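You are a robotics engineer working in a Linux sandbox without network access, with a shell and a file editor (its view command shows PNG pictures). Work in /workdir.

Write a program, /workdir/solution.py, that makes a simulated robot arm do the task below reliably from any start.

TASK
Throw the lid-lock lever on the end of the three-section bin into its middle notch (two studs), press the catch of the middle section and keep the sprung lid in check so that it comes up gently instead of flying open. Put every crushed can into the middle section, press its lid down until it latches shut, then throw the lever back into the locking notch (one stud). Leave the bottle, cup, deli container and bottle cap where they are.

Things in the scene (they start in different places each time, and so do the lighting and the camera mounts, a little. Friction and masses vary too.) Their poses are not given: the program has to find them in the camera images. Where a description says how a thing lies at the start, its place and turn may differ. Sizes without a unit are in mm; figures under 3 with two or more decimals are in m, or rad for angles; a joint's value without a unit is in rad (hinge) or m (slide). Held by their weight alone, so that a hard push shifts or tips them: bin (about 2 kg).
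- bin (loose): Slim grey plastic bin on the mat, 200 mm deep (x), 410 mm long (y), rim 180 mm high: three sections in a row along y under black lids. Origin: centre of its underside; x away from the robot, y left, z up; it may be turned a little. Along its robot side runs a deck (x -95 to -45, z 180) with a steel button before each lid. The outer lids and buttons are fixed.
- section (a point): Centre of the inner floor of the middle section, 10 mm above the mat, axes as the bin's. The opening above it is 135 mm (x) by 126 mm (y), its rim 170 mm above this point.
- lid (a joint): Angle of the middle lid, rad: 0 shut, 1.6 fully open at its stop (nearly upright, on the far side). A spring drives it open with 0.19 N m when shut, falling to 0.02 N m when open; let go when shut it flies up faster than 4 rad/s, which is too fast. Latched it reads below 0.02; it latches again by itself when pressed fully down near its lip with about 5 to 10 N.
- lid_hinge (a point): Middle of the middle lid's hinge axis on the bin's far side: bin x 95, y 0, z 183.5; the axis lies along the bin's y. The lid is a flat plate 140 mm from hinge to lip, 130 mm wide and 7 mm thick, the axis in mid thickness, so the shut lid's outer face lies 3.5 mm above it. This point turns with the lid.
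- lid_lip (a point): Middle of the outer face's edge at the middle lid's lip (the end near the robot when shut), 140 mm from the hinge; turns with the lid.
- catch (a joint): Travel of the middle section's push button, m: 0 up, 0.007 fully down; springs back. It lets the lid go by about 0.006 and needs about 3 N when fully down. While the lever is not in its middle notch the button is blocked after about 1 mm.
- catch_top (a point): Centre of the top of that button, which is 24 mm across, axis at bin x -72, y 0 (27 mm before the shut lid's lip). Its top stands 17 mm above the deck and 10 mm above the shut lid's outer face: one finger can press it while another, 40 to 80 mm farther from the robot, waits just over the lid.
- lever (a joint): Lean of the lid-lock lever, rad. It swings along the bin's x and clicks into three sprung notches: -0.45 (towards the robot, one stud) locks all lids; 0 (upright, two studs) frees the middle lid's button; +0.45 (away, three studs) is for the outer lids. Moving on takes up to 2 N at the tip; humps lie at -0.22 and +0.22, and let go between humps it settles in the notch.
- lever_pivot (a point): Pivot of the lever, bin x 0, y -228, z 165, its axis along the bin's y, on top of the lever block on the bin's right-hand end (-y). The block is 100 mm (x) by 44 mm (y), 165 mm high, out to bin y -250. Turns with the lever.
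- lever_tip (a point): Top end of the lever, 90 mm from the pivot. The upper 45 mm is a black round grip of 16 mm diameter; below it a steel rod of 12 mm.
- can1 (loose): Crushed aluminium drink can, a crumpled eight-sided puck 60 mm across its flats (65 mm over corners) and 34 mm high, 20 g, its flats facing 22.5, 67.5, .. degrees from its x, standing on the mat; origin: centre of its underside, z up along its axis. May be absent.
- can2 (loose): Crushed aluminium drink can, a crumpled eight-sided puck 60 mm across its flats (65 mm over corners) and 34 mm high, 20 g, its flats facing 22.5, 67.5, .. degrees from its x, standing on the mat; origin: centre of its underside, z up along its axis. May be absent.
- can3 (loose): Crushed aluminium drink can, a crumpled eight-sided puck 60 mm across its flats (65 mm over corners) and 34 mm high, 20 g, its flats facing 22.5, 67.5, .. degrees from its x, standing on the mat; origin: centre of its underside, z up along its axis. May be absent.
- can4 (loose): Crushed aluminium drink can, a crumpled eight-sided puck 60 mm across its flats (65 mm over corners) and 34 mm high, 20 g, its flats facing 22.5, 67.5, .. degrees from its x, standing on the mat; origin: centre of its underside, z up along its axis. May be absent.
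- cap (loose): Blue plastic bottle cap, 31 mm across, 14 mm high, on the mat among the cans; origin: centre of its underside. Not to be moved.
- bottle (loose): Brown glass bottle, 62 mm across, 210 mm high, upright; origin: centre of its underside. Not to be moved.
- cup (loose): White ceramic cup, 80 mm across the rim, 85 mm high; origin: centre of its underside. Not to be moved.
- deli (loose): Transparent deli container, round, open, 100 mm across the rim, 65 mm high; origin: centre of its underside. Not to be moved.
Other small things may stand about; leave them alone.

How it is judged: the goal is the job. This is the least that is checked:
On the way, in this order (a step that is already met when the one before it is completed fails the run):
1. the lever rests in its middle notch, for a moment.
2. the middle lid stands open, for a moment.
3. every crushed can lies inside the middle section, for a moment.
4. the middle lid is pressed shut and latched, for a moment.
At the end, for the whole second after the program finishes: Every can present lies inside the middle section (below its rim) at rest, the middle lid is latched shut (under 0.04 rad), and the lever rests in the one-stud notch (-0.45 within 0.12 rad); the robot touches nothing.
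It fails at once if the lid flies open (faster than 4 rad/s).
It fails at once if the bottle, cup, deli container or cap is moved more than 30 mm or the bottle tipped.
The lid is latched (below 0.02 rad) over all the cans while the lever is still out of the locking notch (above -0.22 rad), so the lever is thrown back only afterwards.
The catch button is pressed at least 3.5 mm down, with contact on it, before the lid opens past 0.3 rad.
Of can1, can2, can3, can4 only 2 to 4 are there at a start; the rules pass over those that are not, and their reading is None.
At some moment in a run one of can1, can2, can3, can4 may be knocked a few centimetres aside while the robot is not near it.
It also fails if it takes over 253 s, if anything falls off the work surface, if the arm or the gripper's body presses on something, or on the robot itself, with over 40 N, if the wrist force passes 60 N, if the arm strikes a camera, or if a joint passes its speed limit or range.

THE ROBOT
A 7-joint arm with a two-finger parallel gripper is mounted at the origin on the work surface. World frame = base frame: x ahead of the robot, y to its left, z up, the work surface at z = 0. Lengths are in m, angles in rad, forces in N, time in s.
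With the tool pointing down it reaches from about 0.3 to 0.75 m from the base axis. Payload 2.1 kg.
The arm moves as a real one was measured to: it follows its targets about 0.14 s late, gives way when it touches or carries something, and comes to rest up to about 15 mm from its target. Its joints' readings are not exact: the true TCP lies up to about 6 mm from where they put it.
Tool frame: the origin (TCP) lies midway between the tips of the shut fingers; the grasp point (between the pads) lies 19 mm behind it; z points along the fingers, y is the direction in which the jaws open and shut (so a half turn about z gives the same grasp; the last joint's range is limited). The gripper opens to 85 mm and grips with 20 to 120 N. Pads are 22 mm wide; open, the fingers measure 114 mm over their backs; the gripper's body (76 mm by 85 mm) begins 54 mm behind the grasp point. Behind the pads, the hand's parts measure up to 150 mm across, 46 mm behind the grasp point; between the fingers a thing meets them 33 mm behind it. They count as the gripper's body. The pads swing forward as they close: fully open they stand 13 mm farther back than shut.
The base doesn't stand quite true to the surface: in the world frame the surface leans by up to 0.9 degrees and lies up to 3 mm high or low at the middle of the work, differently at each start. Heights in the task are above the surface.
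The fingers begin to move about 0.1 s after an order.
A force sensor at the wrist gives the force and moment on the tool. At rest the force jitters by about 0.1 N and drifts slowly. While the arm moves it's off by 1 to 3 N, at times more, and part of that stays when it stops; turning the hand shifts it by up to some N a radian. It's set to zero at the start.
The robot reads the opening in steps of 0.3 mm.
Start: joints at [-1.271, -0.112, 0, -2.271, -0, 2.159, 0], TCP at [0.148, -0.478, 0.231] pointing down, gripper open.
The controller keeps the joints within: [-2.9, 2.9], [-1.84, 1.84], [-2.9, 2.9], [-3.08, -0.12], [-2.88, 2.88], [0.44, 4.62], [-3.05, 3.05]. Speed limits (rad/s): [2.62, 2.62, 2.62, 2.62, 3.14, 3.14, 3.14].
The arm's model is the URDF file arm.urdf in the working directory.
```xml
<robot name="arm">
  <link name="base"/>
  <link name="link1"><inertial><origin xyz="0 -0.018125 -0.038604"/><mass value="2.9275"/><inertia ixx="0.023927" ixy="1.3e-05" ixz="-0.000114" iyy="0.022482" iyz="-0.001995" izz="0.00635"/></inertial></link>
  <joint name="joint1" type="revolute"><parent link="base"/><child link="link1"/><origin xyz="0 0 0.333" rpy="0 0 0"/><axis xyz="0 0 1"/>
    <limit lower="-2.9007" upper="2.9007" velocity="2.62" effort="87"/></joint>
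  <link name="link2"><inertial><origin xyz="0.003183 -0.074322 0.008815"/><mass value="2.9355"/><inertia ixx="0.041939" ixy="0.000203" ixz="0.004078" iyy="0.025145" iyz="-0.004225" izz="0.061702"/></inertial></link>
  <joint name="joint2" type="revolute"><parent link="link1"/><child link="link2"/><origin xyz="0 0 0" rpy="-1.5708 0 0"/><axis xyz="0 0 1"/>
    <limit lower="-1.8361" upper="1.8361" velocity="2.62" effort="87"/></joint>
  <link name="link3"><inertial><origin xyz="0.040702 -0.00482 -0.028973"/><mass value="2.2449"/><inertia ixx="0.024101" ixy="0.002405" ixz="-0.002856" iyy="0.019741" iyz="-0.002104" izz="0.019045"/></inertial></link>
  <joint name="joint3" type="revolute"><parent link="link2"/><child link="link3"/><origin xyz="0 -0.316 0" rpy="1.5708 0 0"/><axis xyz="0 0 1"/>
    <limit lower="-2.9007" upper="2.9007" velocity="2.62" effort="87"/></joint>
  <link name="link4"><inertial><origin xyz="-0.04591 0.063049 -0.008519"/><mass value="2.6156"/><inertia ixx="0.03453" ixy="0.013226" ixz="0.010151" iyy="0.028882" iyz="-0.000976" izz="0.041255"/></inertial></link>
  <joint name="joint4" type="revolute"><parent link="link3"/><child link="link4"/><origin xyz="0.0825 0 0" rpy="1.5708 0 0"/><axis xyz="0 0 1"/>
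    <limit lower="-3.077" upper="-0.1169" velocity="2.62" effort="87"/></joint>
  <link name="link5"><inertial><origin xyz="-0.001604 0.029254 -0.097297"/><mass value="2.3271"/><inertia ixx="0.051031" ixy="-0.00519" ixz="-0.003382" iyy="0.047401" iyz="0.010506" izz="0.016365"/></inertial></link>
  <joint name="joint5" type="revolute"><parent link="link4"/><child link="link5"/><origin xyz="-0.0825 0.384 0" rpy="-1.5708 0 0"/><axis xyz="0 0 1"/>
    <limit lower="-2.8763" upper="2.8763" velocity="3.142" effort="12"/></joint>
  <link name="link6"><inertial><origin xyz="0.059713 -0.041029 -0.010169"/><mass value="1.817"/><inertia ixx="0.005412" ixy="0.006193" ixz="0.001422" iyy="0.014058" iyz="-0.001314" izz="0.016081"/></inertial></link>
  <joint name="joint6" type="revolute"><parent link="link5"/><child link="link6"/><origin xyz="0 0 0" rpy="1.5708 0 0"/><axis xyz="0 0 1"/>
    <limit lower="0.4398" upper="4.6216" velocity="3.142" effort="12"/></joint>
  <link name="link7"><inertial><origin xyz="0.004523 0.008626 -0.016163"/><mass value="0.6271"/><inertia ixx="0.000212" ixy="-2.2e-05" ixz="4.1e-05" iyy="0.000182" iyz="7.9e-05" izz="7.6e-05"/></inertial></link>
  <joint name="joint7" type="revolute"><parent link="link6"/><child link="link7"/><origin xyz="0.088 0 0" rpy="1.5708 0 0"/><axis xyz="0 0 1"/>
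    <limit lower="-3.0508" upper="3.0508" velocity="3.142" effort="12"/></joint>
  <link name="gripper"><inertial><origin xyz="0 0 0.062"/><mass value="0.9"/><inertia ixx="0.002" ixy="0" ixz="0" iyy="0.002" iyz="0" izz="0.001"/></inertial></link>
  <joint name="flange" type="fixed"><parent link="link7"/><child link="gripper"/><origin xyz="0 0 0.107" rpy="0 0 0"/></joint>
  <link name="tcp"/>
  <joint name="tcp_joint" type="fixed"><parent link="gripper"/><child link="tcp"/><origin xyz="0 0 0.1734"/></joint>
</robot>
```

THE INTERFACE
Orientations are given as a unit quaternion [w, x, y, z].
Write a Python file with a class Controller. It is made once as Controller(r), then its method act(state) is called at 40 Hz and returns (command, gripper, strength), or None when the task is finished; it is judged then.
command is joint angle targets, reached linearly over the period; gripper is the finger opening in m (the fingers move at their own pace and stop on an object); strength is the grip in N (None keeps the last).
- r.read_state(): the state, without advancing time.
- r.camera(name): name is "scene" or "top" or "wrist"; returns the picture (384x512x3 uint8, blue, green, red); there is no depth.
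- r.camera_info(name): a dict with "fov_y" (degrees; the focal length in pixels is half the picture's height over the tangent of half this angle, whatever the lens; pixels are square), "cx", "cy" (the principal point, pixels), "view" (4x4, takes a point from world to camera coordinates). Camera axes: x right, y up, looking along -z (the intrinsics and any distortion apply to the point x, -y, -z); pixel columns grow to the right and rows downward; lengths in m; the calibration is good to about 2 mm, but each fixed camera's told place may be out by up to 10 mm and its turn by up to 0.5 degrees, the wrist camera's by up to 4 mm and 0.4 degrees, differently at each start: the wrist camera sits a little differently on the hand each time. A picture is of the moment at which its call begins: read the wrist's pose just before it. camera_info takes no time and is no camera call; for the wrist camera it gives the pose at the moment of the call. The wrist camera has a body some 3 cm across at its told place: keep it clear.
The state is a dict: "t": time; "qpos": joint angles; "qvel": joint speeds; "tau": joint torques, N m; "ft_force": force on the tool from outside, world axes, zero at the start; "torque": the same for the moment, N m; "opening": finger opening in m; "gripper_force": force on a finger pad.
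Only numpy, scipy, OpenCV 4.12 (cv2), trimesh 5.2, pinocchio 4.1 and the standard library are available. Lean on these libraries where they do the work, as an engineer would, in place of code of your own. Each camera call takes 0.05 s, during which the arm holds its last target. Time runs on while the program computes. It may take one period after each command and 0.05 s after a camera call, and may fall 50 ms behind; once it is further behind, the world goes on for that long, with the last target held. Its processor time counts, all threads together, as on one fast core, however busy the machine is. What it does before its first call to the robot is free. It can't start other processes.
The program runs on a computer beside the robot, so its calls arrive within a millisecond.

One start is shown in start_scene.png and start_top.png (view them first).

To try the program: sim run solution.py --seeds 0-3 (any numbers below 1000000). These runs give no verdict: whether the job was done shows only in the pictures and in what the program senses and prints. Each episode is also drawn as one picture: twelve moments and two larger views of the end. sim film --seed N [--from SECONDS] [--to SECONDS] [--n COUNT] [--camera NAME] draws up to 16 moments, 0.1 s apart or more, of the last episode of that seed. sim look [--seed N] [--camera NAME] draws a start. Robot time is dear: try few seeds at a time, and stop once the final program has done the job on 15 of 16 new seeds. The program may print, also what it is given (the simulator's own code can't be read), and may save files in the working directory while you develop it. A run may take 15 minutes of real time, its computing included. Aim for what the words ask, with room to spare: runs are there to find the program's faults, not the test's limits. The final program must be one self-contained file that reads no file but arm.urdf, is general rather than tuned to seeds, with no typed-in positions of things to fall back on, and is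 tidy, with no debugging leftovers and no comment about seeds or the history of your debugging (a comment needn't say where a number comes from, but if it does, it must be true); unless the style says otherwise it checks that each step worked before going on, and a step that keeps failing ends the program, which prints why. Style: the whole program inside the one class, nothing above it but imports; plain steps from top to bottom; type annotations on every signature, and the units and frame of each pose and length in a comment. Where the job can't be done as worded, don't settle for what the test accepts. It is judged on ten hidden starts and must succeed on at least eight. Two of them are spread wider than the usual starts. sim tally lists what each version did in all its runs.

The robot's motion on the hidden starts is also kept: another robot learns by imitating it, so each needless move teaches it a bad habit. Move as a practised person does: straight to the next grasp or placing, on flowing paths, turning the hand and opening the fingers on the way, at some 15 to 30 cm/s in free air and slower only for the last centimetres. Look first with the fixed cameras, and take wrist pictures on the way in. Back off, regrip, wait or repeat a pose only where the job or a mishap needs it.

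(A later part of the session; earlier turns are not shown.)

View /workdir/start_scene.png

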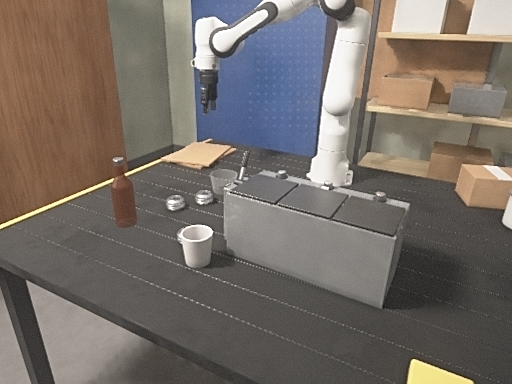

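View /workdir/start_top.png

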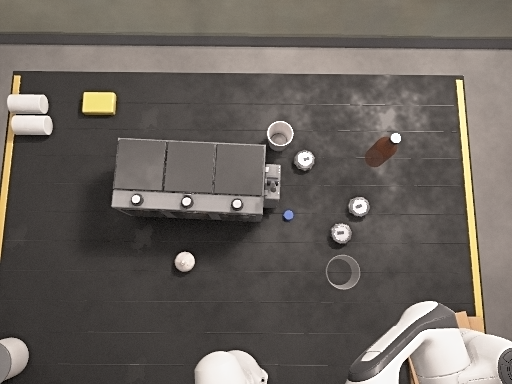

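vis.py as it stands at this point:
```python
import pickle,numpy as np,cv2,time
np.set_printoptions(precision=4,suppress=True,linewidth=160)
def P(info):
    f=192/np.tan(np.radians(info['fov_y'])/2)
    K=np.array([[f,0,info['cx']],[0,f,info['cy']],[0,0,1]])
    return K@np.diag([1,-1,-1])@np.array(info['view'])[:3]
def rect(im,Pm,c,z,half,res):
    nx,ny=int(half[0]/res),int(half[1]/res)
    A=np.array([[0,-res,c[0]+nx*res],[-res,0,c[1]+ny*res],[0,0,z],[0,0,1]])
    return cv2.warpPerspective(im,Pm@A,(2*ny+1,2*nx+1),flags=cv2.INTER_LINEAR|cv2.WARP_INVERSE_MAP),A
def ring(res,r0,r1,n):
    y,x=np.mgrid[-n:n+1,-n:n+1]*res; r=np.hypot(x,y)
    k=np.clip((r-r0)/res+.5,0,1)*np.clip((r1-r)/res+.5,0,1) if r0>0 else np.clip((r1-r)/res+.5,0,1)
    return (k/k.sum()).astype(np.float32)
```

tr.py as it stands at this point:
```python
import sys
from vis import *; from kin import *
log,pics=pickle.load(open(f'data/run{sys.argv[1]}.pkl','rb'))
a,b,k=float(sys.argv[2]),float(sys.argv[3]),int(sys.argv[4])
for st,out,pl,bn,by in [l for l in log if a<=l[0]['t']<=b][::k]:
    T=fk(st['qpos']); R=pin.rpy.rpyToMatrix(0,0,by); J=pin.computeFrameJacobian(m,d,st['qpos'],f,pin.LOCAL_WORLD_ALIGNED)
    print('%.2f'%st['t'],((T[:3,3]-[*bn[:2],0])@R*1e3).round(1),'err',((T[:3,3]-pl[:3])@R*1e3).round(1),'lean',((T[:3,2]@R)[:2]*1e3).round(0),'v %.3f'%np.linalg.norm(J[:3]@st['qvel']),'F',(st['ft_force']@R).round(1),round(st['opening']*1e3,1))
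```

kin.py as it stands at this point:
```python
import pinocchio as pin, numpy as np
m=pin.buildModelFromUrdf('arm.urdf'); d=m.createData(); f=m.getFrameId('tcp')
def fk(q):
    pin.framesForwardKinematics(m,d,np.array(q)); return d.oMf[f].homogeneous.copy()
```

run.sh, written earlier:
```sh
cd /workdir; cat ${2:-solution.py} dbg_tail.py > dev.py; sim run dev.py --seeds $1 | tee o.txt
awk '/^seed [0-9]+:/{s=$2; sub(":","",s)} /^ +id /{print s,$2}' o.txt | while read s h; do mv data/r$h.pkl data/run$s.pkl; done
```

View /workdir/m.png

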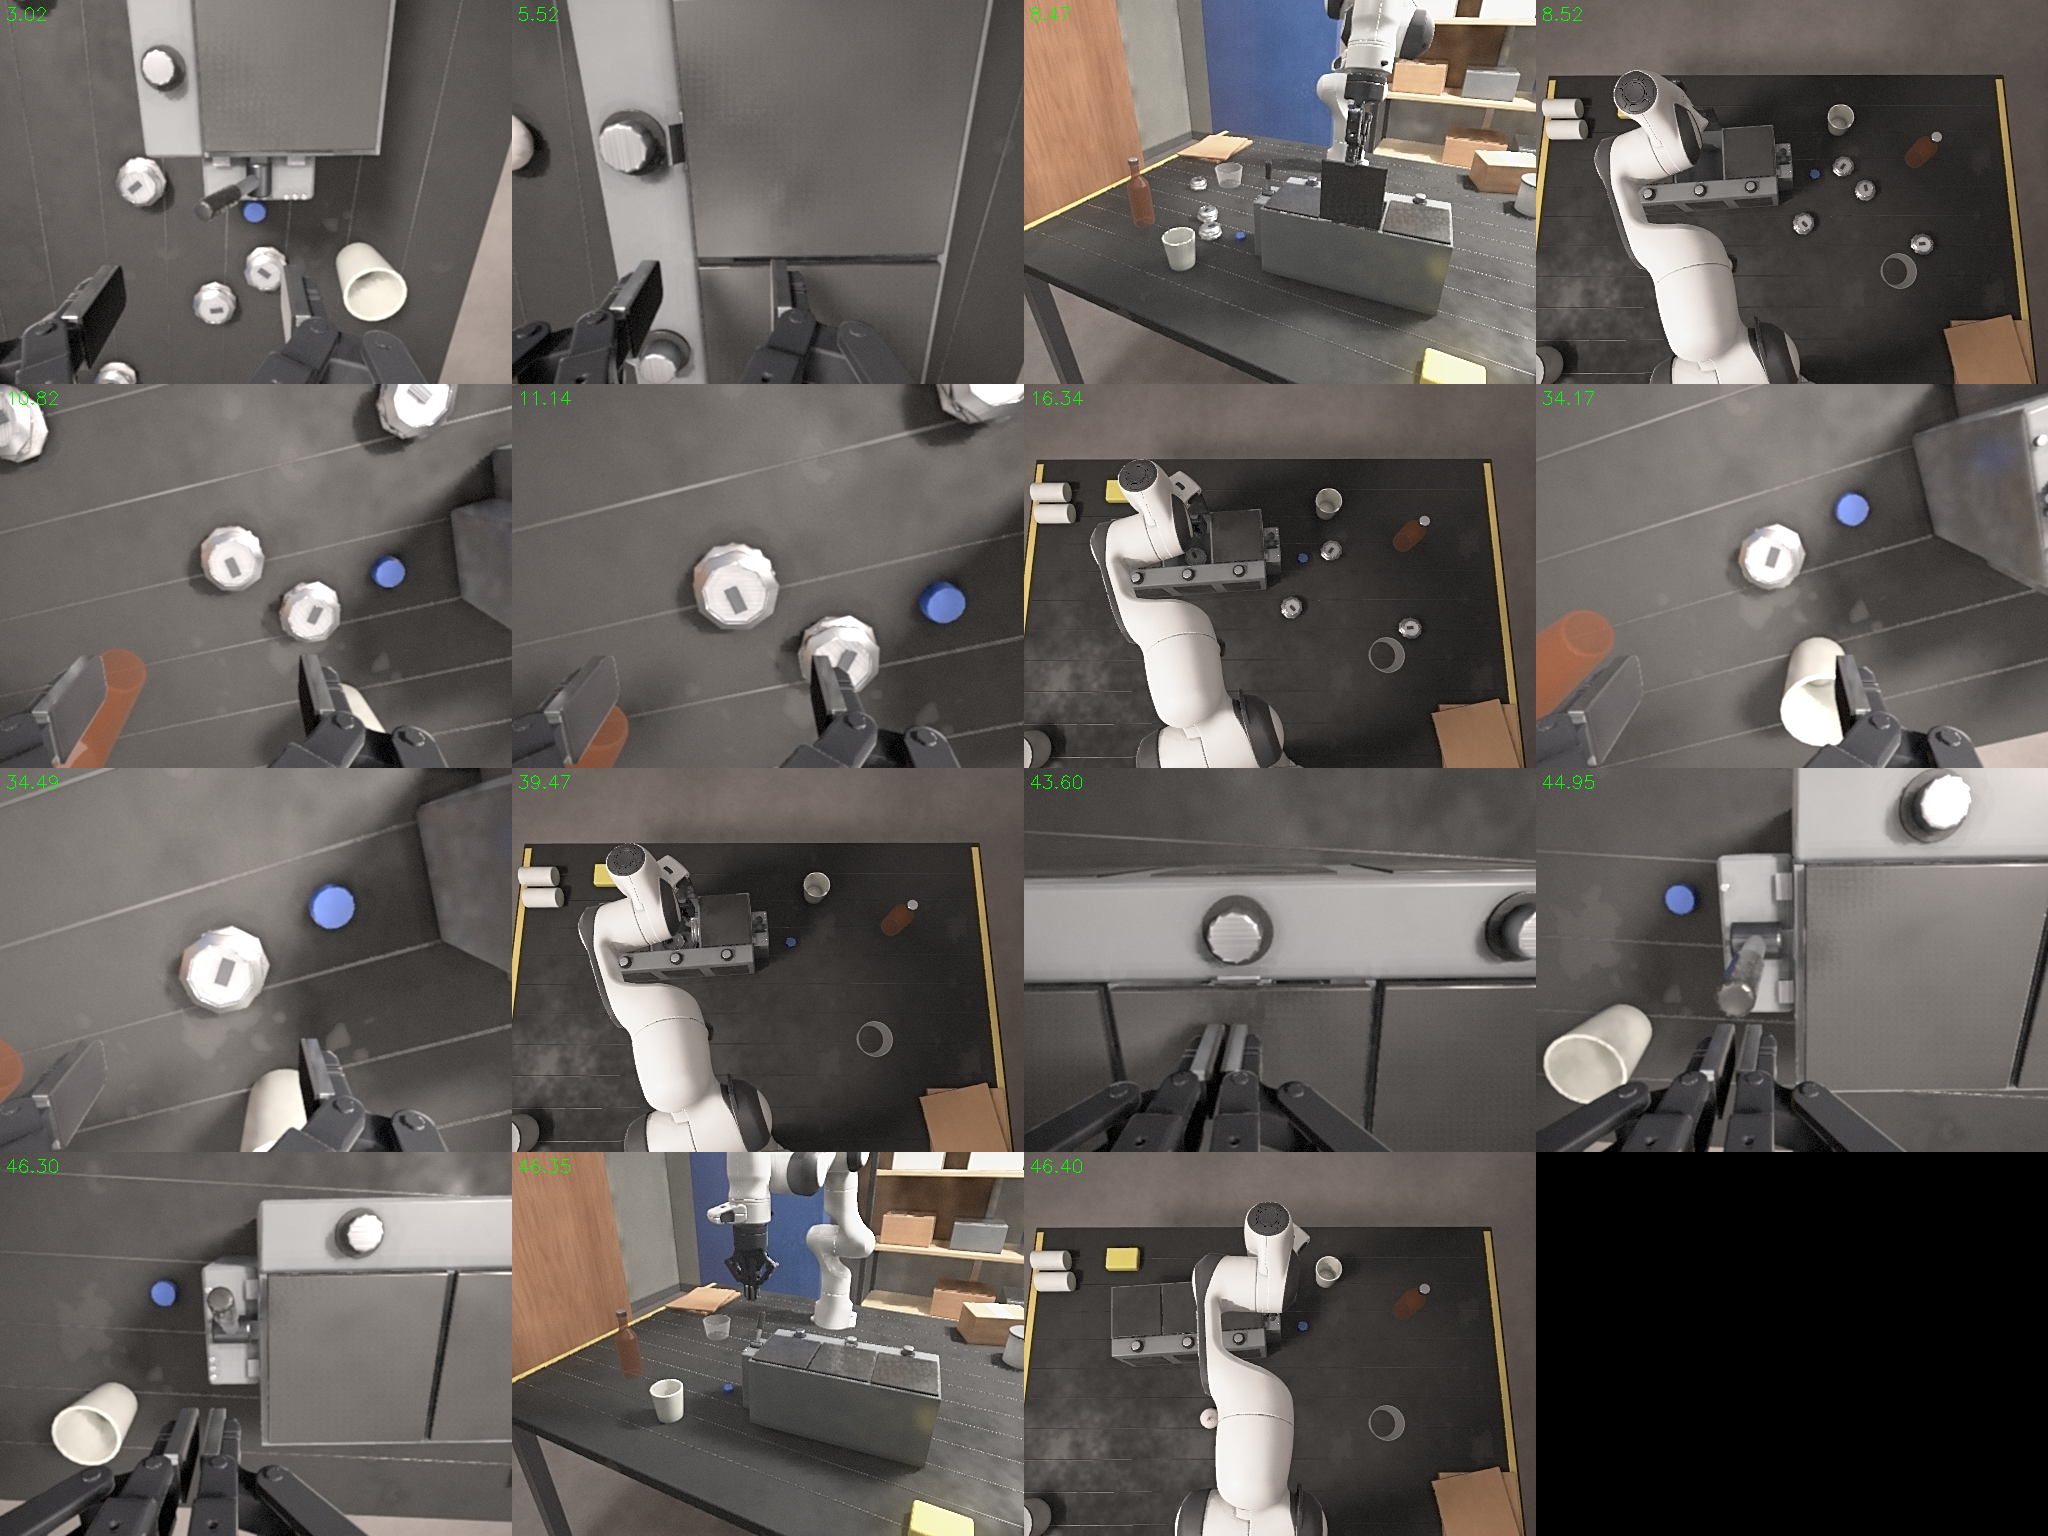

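```bash
cd /workdir; cp solution.py fly.py; cat >> fly.py <<'E'
    def do_job(self):
        top = self.picture("top"); self.find_bin(top)
        yield from self.unlock()
        self.go(self.goal()+[0,0,.07,0,0,0]); yield from self.until_left(0)
        self.opening=0.0
        self.go(self.at(-.078,0,.25)); yield from self.until_left(0)
        self.go(self.at(-.078,0,.212),.06); yield from self.until_left(-.3)
        self.picture('scene')
        self.go(self.at(-.078,0,.180),.02); yield from self.wait(.6)
        for k in range(40):
            self.picture('scene')
            if k%4==0: yield
E
cp data/run0.pkl data/keep0.pkl; bash run.sh 0 fly.py; python3 -c "
from vis import *
log,pics=pickle.load(open('data/run0.pkl','rb'))
pics=pics[-40:]
im=[cv2.resize(p[3][140:260,270:400],None,fx=1.5,fy=1.5) for p in pics]
for p,i in zip(pics,im): cv2.putText(i,'%.3f'%p[1]['t'],(5,20),0,.6,(0,255,0))
cv2.imwrite('m.png',np.vstack([np.hstack(im[i:i+8]) for i in range(0,40,8)]))"; mv data/run0.pkl data/runfly.pkl; mv data/keep0.pkl data/run0.pkl; python3 tr.py 0 6.4 7.1 1
```

View /workdir/m.png

```text
seed 0: ran (11.57 s, 0.17 s of it while the program computed)
  peaks (forces smoothed over 0.04 s; joint_speed as a share of its limit): {'wrist_N': 21.33, 'joint_speed': 0.37}
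  printed:
    2.72 button -1 [-0.0047 -0.0012] [0.93 0.27]
    id -39963
seed 0 drawn, picture: /workdir/pics/film_51_0.png
1 run
6.42 [-44.5   1.5 198.7] err [-1.5  1.5  1.6] lean [1. 0.] v 0.025 F [-0.7  0.8  1.1] 50.1
6.44 [-44.5   1.5 198.1] err [-1.5  1.5  1.7] lean [1. 0.] v 0.025 F [-0.7  0.8  1.4] 50.1
6.47 [-44.5   1.5 197.4] err [-1.5  1.5  1.8] lean [1. 0.] v 0.026 F [-1.   0.6  2. ] 50.1
6.49 [-44.5   1.5 196.9] err [-1.5  1.5  2. ] lean [0. 0.] v 0.023 F [-0.9  0.8  1.6] 50.1
6.52 [-44.5   1.5 196.3] err [-1.5  1.5  2.1] lean [ 0. -0.] v 0.025 F [-1.2  0.4  1.7] 50.1
6.54 [-44.5   1.5 195.7] err [-1.5  1.5  2.3] lean [-0. -0.] v 0.023 F [-1.1  0.6  1.8] 50.1
6.57 [-44.4   1.5 195.1] err [-1.4  1.5  2.4] lean [-0. -0.] v 0.029 F [-0.8  0.1  1.1] 50.1
6.59 [-44.4   1.5 194.5] err [-1.4  1.5  2.6] lean [-0. -0.] v 0.022 F [-2.   0.4  3.5] 50.1
6.62 [-44.4   1.5 194. ] err [-1.4  1.5  2.8] lean [-1. -0.] v 0.019 F [-1.5  0.9  4. ] 50.1
6.64 [-44.4   1.5 193.6] err [-1.4  1.5  3.2] lean [-1. -0.] v 0.015 F [-1.5  0.5  4.5] 50.1
6.67 [-44.4   1.5 193.3] err [-1.4  1.5  0. ] lean [-0. -0.] v 0.007 F [-2.2  0.3  7.7] 50.1
6.69 [-44.4   1.5 193.3] err [-1.4  1.5 -0. ] lean [-0. -0.] v 0.007 F [-2.8  0.3  8.2] 50.1
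6.72 [-44.3   1.5 193.5] err [-1.3  1.5  0.2] lean [-0. -0.] v 0.010 F [-2.4  0.3  5.5] 50.1
6.74 [-44.3   1.5 193.7] err [-1.3  1.5  0.4] lean [0. 0.] v 0.009 F [-2.8  0.2  4.2] 50.1
6.77 [-44.3   1.5 194. ] err [-1.3  1.5  0.7] lean [1. 0.] v 0.018 F [-2.3  0.1  3.5] 50.1
6.79 [-44.4   1.5 194.6] err [-1.1  1.5  1.2] lean [1. 0.] v 0.026 F [-1.   0.2  3.2] 50.1
6.82 [-44.5   1.5 195.4] err [-0.5  1.5  1.8] lean [2. 1.] v 0.042 F [1.5 0.5 0.7] 50.1
6.84 [-44.2   1.5 196.8] err [0.6 1.5 2.6] lean [5. 1.] v 0.072 F [ 0.7 -0.1  0.6] 50.1
6.87 [-43.8   1.6 198.8] err [0.8 1.6 2.6] lean [7. 2.] v 0.091 F [-1.  -0.2  1.1] 50.1
6.89 [-43.7   1.6 201.2] err [0.8 1.6 2.4] lean [8. 2.] v 0.107 F [-0.  -0.8  1.5] 50.1
6.92 [-43.4   1.6 204. ] err [0.6 1.6 2.2] lean [9. 3.] v 0.117 F [-0.2 -0.5  1.1] 50.1
6.94 [-43.    1.6 207. ] err [0.6 1.6 1.9] lean [10.  3.] v 0.122 F [ 0.9 -0.6  1.3] 50.1
6.97 [-42.4   1.6 210. ] err [0.6 1.6 1.7] lean [12.  3.] v 0.120 F [ 0.8 -0.8  1.1] 50.1
6.99 [-41.8   1.6 213. ] err [0.6 1.6 1.5] lean [13.  3.] v 0.121 F [ 1.4 -0.7  1.3] 50.1
7.02 [-41.1   1.6 215.9] err [0.6 1.6 1.2] lean [14.  4.] v 0.120 F [ 0.8 -0.6  1.2] 50.1
7.04 [-40.3   1.5 218.7] err [0.5 1.5 0.9] lean [15.  4.] v 0.119 F [ 0.9 -0.9  1.3] 50.1
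7.07 [-39.4   1.6 221.5] err [0.5 1.6 0.6] lean [15.  4.] v 0.117 F [ 0.6 -0.8  1.3] 50.1
7.09 [-38.5   1.6 224.2] err [0.3 1.6 0.3] lean [16.  4.] v 0.116 F [ 0.4 -0.3  1.2] 50.1
```

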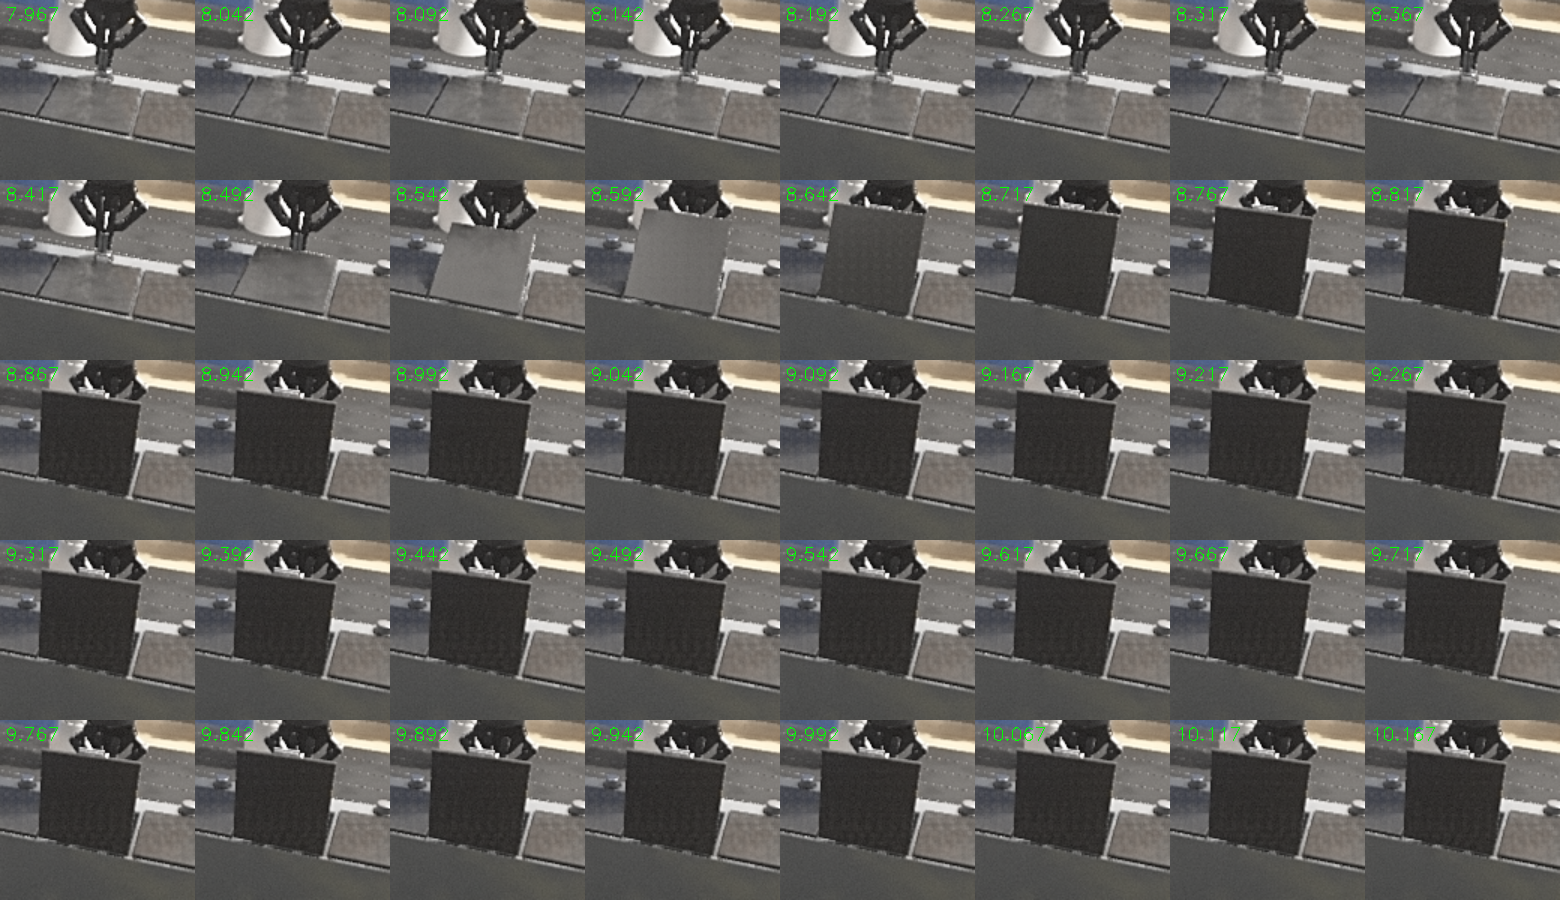

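```bash
cd /workdir; cat > lf.py <<'E'
from vis import *; from kin import *
from scipy.ndimage import map_coordinates as mc
from scipy.optimize import least_squares
log,pics=pickle.load(open('data/runfly.pkl','rb'))
pics=pics[-40:]; bn,by=pics[0][4:6]; Pm=P(pics[0][2]); R=pin.rpy.rpyToMatrix(0,0,by)
def pr(p): u=np.c_[p@R.T+bn,np.ones(len(p))]@Pm.T; return u[:,:2]/u[:,2:]
def pts(a,r,y): r,y=np.broadcast_arrays(r,y); return pr(np.c_[.095-r*np.cos(a)+.0035*np.sin(a),y,.1835+r*np.sin(a)+.0035*np.cos(a)])
def score(g,a,o):
    s=0; r=np.linspace(.02,.135,30); y=np.linspace(-.06,.06,30)
    for A,B in ((pts(a,r,.063),pts(a,r,.067)),(pts(a,r,-.063),pts(a,r,-.067)),(pts(a,.137,y),pts(a,.143,y))):
        s+=np.minimum(abs(mc(g,(A+o)[:,::-1].T,order=1)-mc(g,(B+o)[:,::-1].T,order=1)),.25).mean()
    return s
G=[np.log(p[3].astype(float).mean(2)+20) for p in pics]
best=max((score(G[-1],1.6,np.array([u,v]))+score(G[0],0,np.array([u,v])),u,v) for u in np.arange(-6,6,.25) for v in np.arange(-6,6,.25)); o=np.array(best[1:]); print(best)
A=np.arange(0.06,1.7,.01); T=[];H=[];ims=[]
for p,g in list(zip(pics,G))[9:17]:
    a=A[np.argmax([score(g,a,o) for a in A])]; T.append(p[1]['t']);H.append(a)
    im=cv2.resize(p[3],None,fx=3,fy=3,interpolation=cv2.INTER_CUBIC); q=pts(a,np.array([0,.14,.14,0]),np.array([.065,.065,-.065,-.065]))+o
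    cv2.polylines(im,[(q*3+1).astype(np.int32)],True,(0,255,0)); ims.append(im[420:780,810:1200])
print(np.c_[T,H]); cv2.imwrite('m.png',np.vstack([np.hstack(ims[:4]),np.hstack(ims[4:])]))
def simu(I,b,mg):
    th=w=0;o=[]
    for k in range(1200):
        w+=.0005*(.19-.106*th-mg*np.cos(th)-b*w)/I; th=min(th+w*.0005,1.6);o.append((k*.0005,th,w))
    return np.array(o)
for mg in (.03,.045,.06):
    s=least_squares(lambda p:np.interp(np.array(T)-p[2],*simu(p[0]*1e-3,p[1]*.01,mg)[:,:2].T)-H,[.6,1.5,8.44],diff_step=1e-4); o=simu(s.x[0]*1e-3,s.x[1]*.01,mg)
    print(mg,s.x,s.fun,'peak',o[:,2].max(),'w at .02,.03,.04,.05',np.interp([.02,.03,.04,.05,.06],o[:200,1],o[:200,2]))
E
python3 lf.py
```

View /workdir/m.png

```text
(np.float64(1.2267502976888622), np.float64(2.25), np.float64(-6.0))
[[8.4917 0.15  ]
 [8.5417 0.53  ]
 [8.5917 0.92  ]
 [8.6417 1.28  ]
 [8.7167 1.38  ]
 [8.7667 1.48  ]
 [8.8167 1.57  ]
 [8.8667 1.6   ]]
0.03 [0.2823 1.4547 8.4644] [-0.0068  0.0412 -0.0041 -0.1136  0.0425  0.0593  0.03    0.    ] peak 8.858512821525174 w at .02,.03,.04,.05 [4.0178 4.7673 5.3457 5.8162 6.2112]
0.045 [0.2601 1.301  8.4639] [-0.0041  0.0419 -0.0078 -0.1192  0.0412  0.0644  0.03    0.    ] peak 8.829274720000408 w at .02,.03,.04,.05 [3.996  4.7434 5.322  5.7924 6.188 ]
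0.06 [0.2414 1.1482 8.4631] [-0.0002  0.0424 -0.0125 -0.1265  0.0391  0.0705  0.03    0.    ] peak 8.770496785011593 w at .02,.03,.04,.05 [3.9454 4.6856 5.2609 5.7309 6.1246]
```

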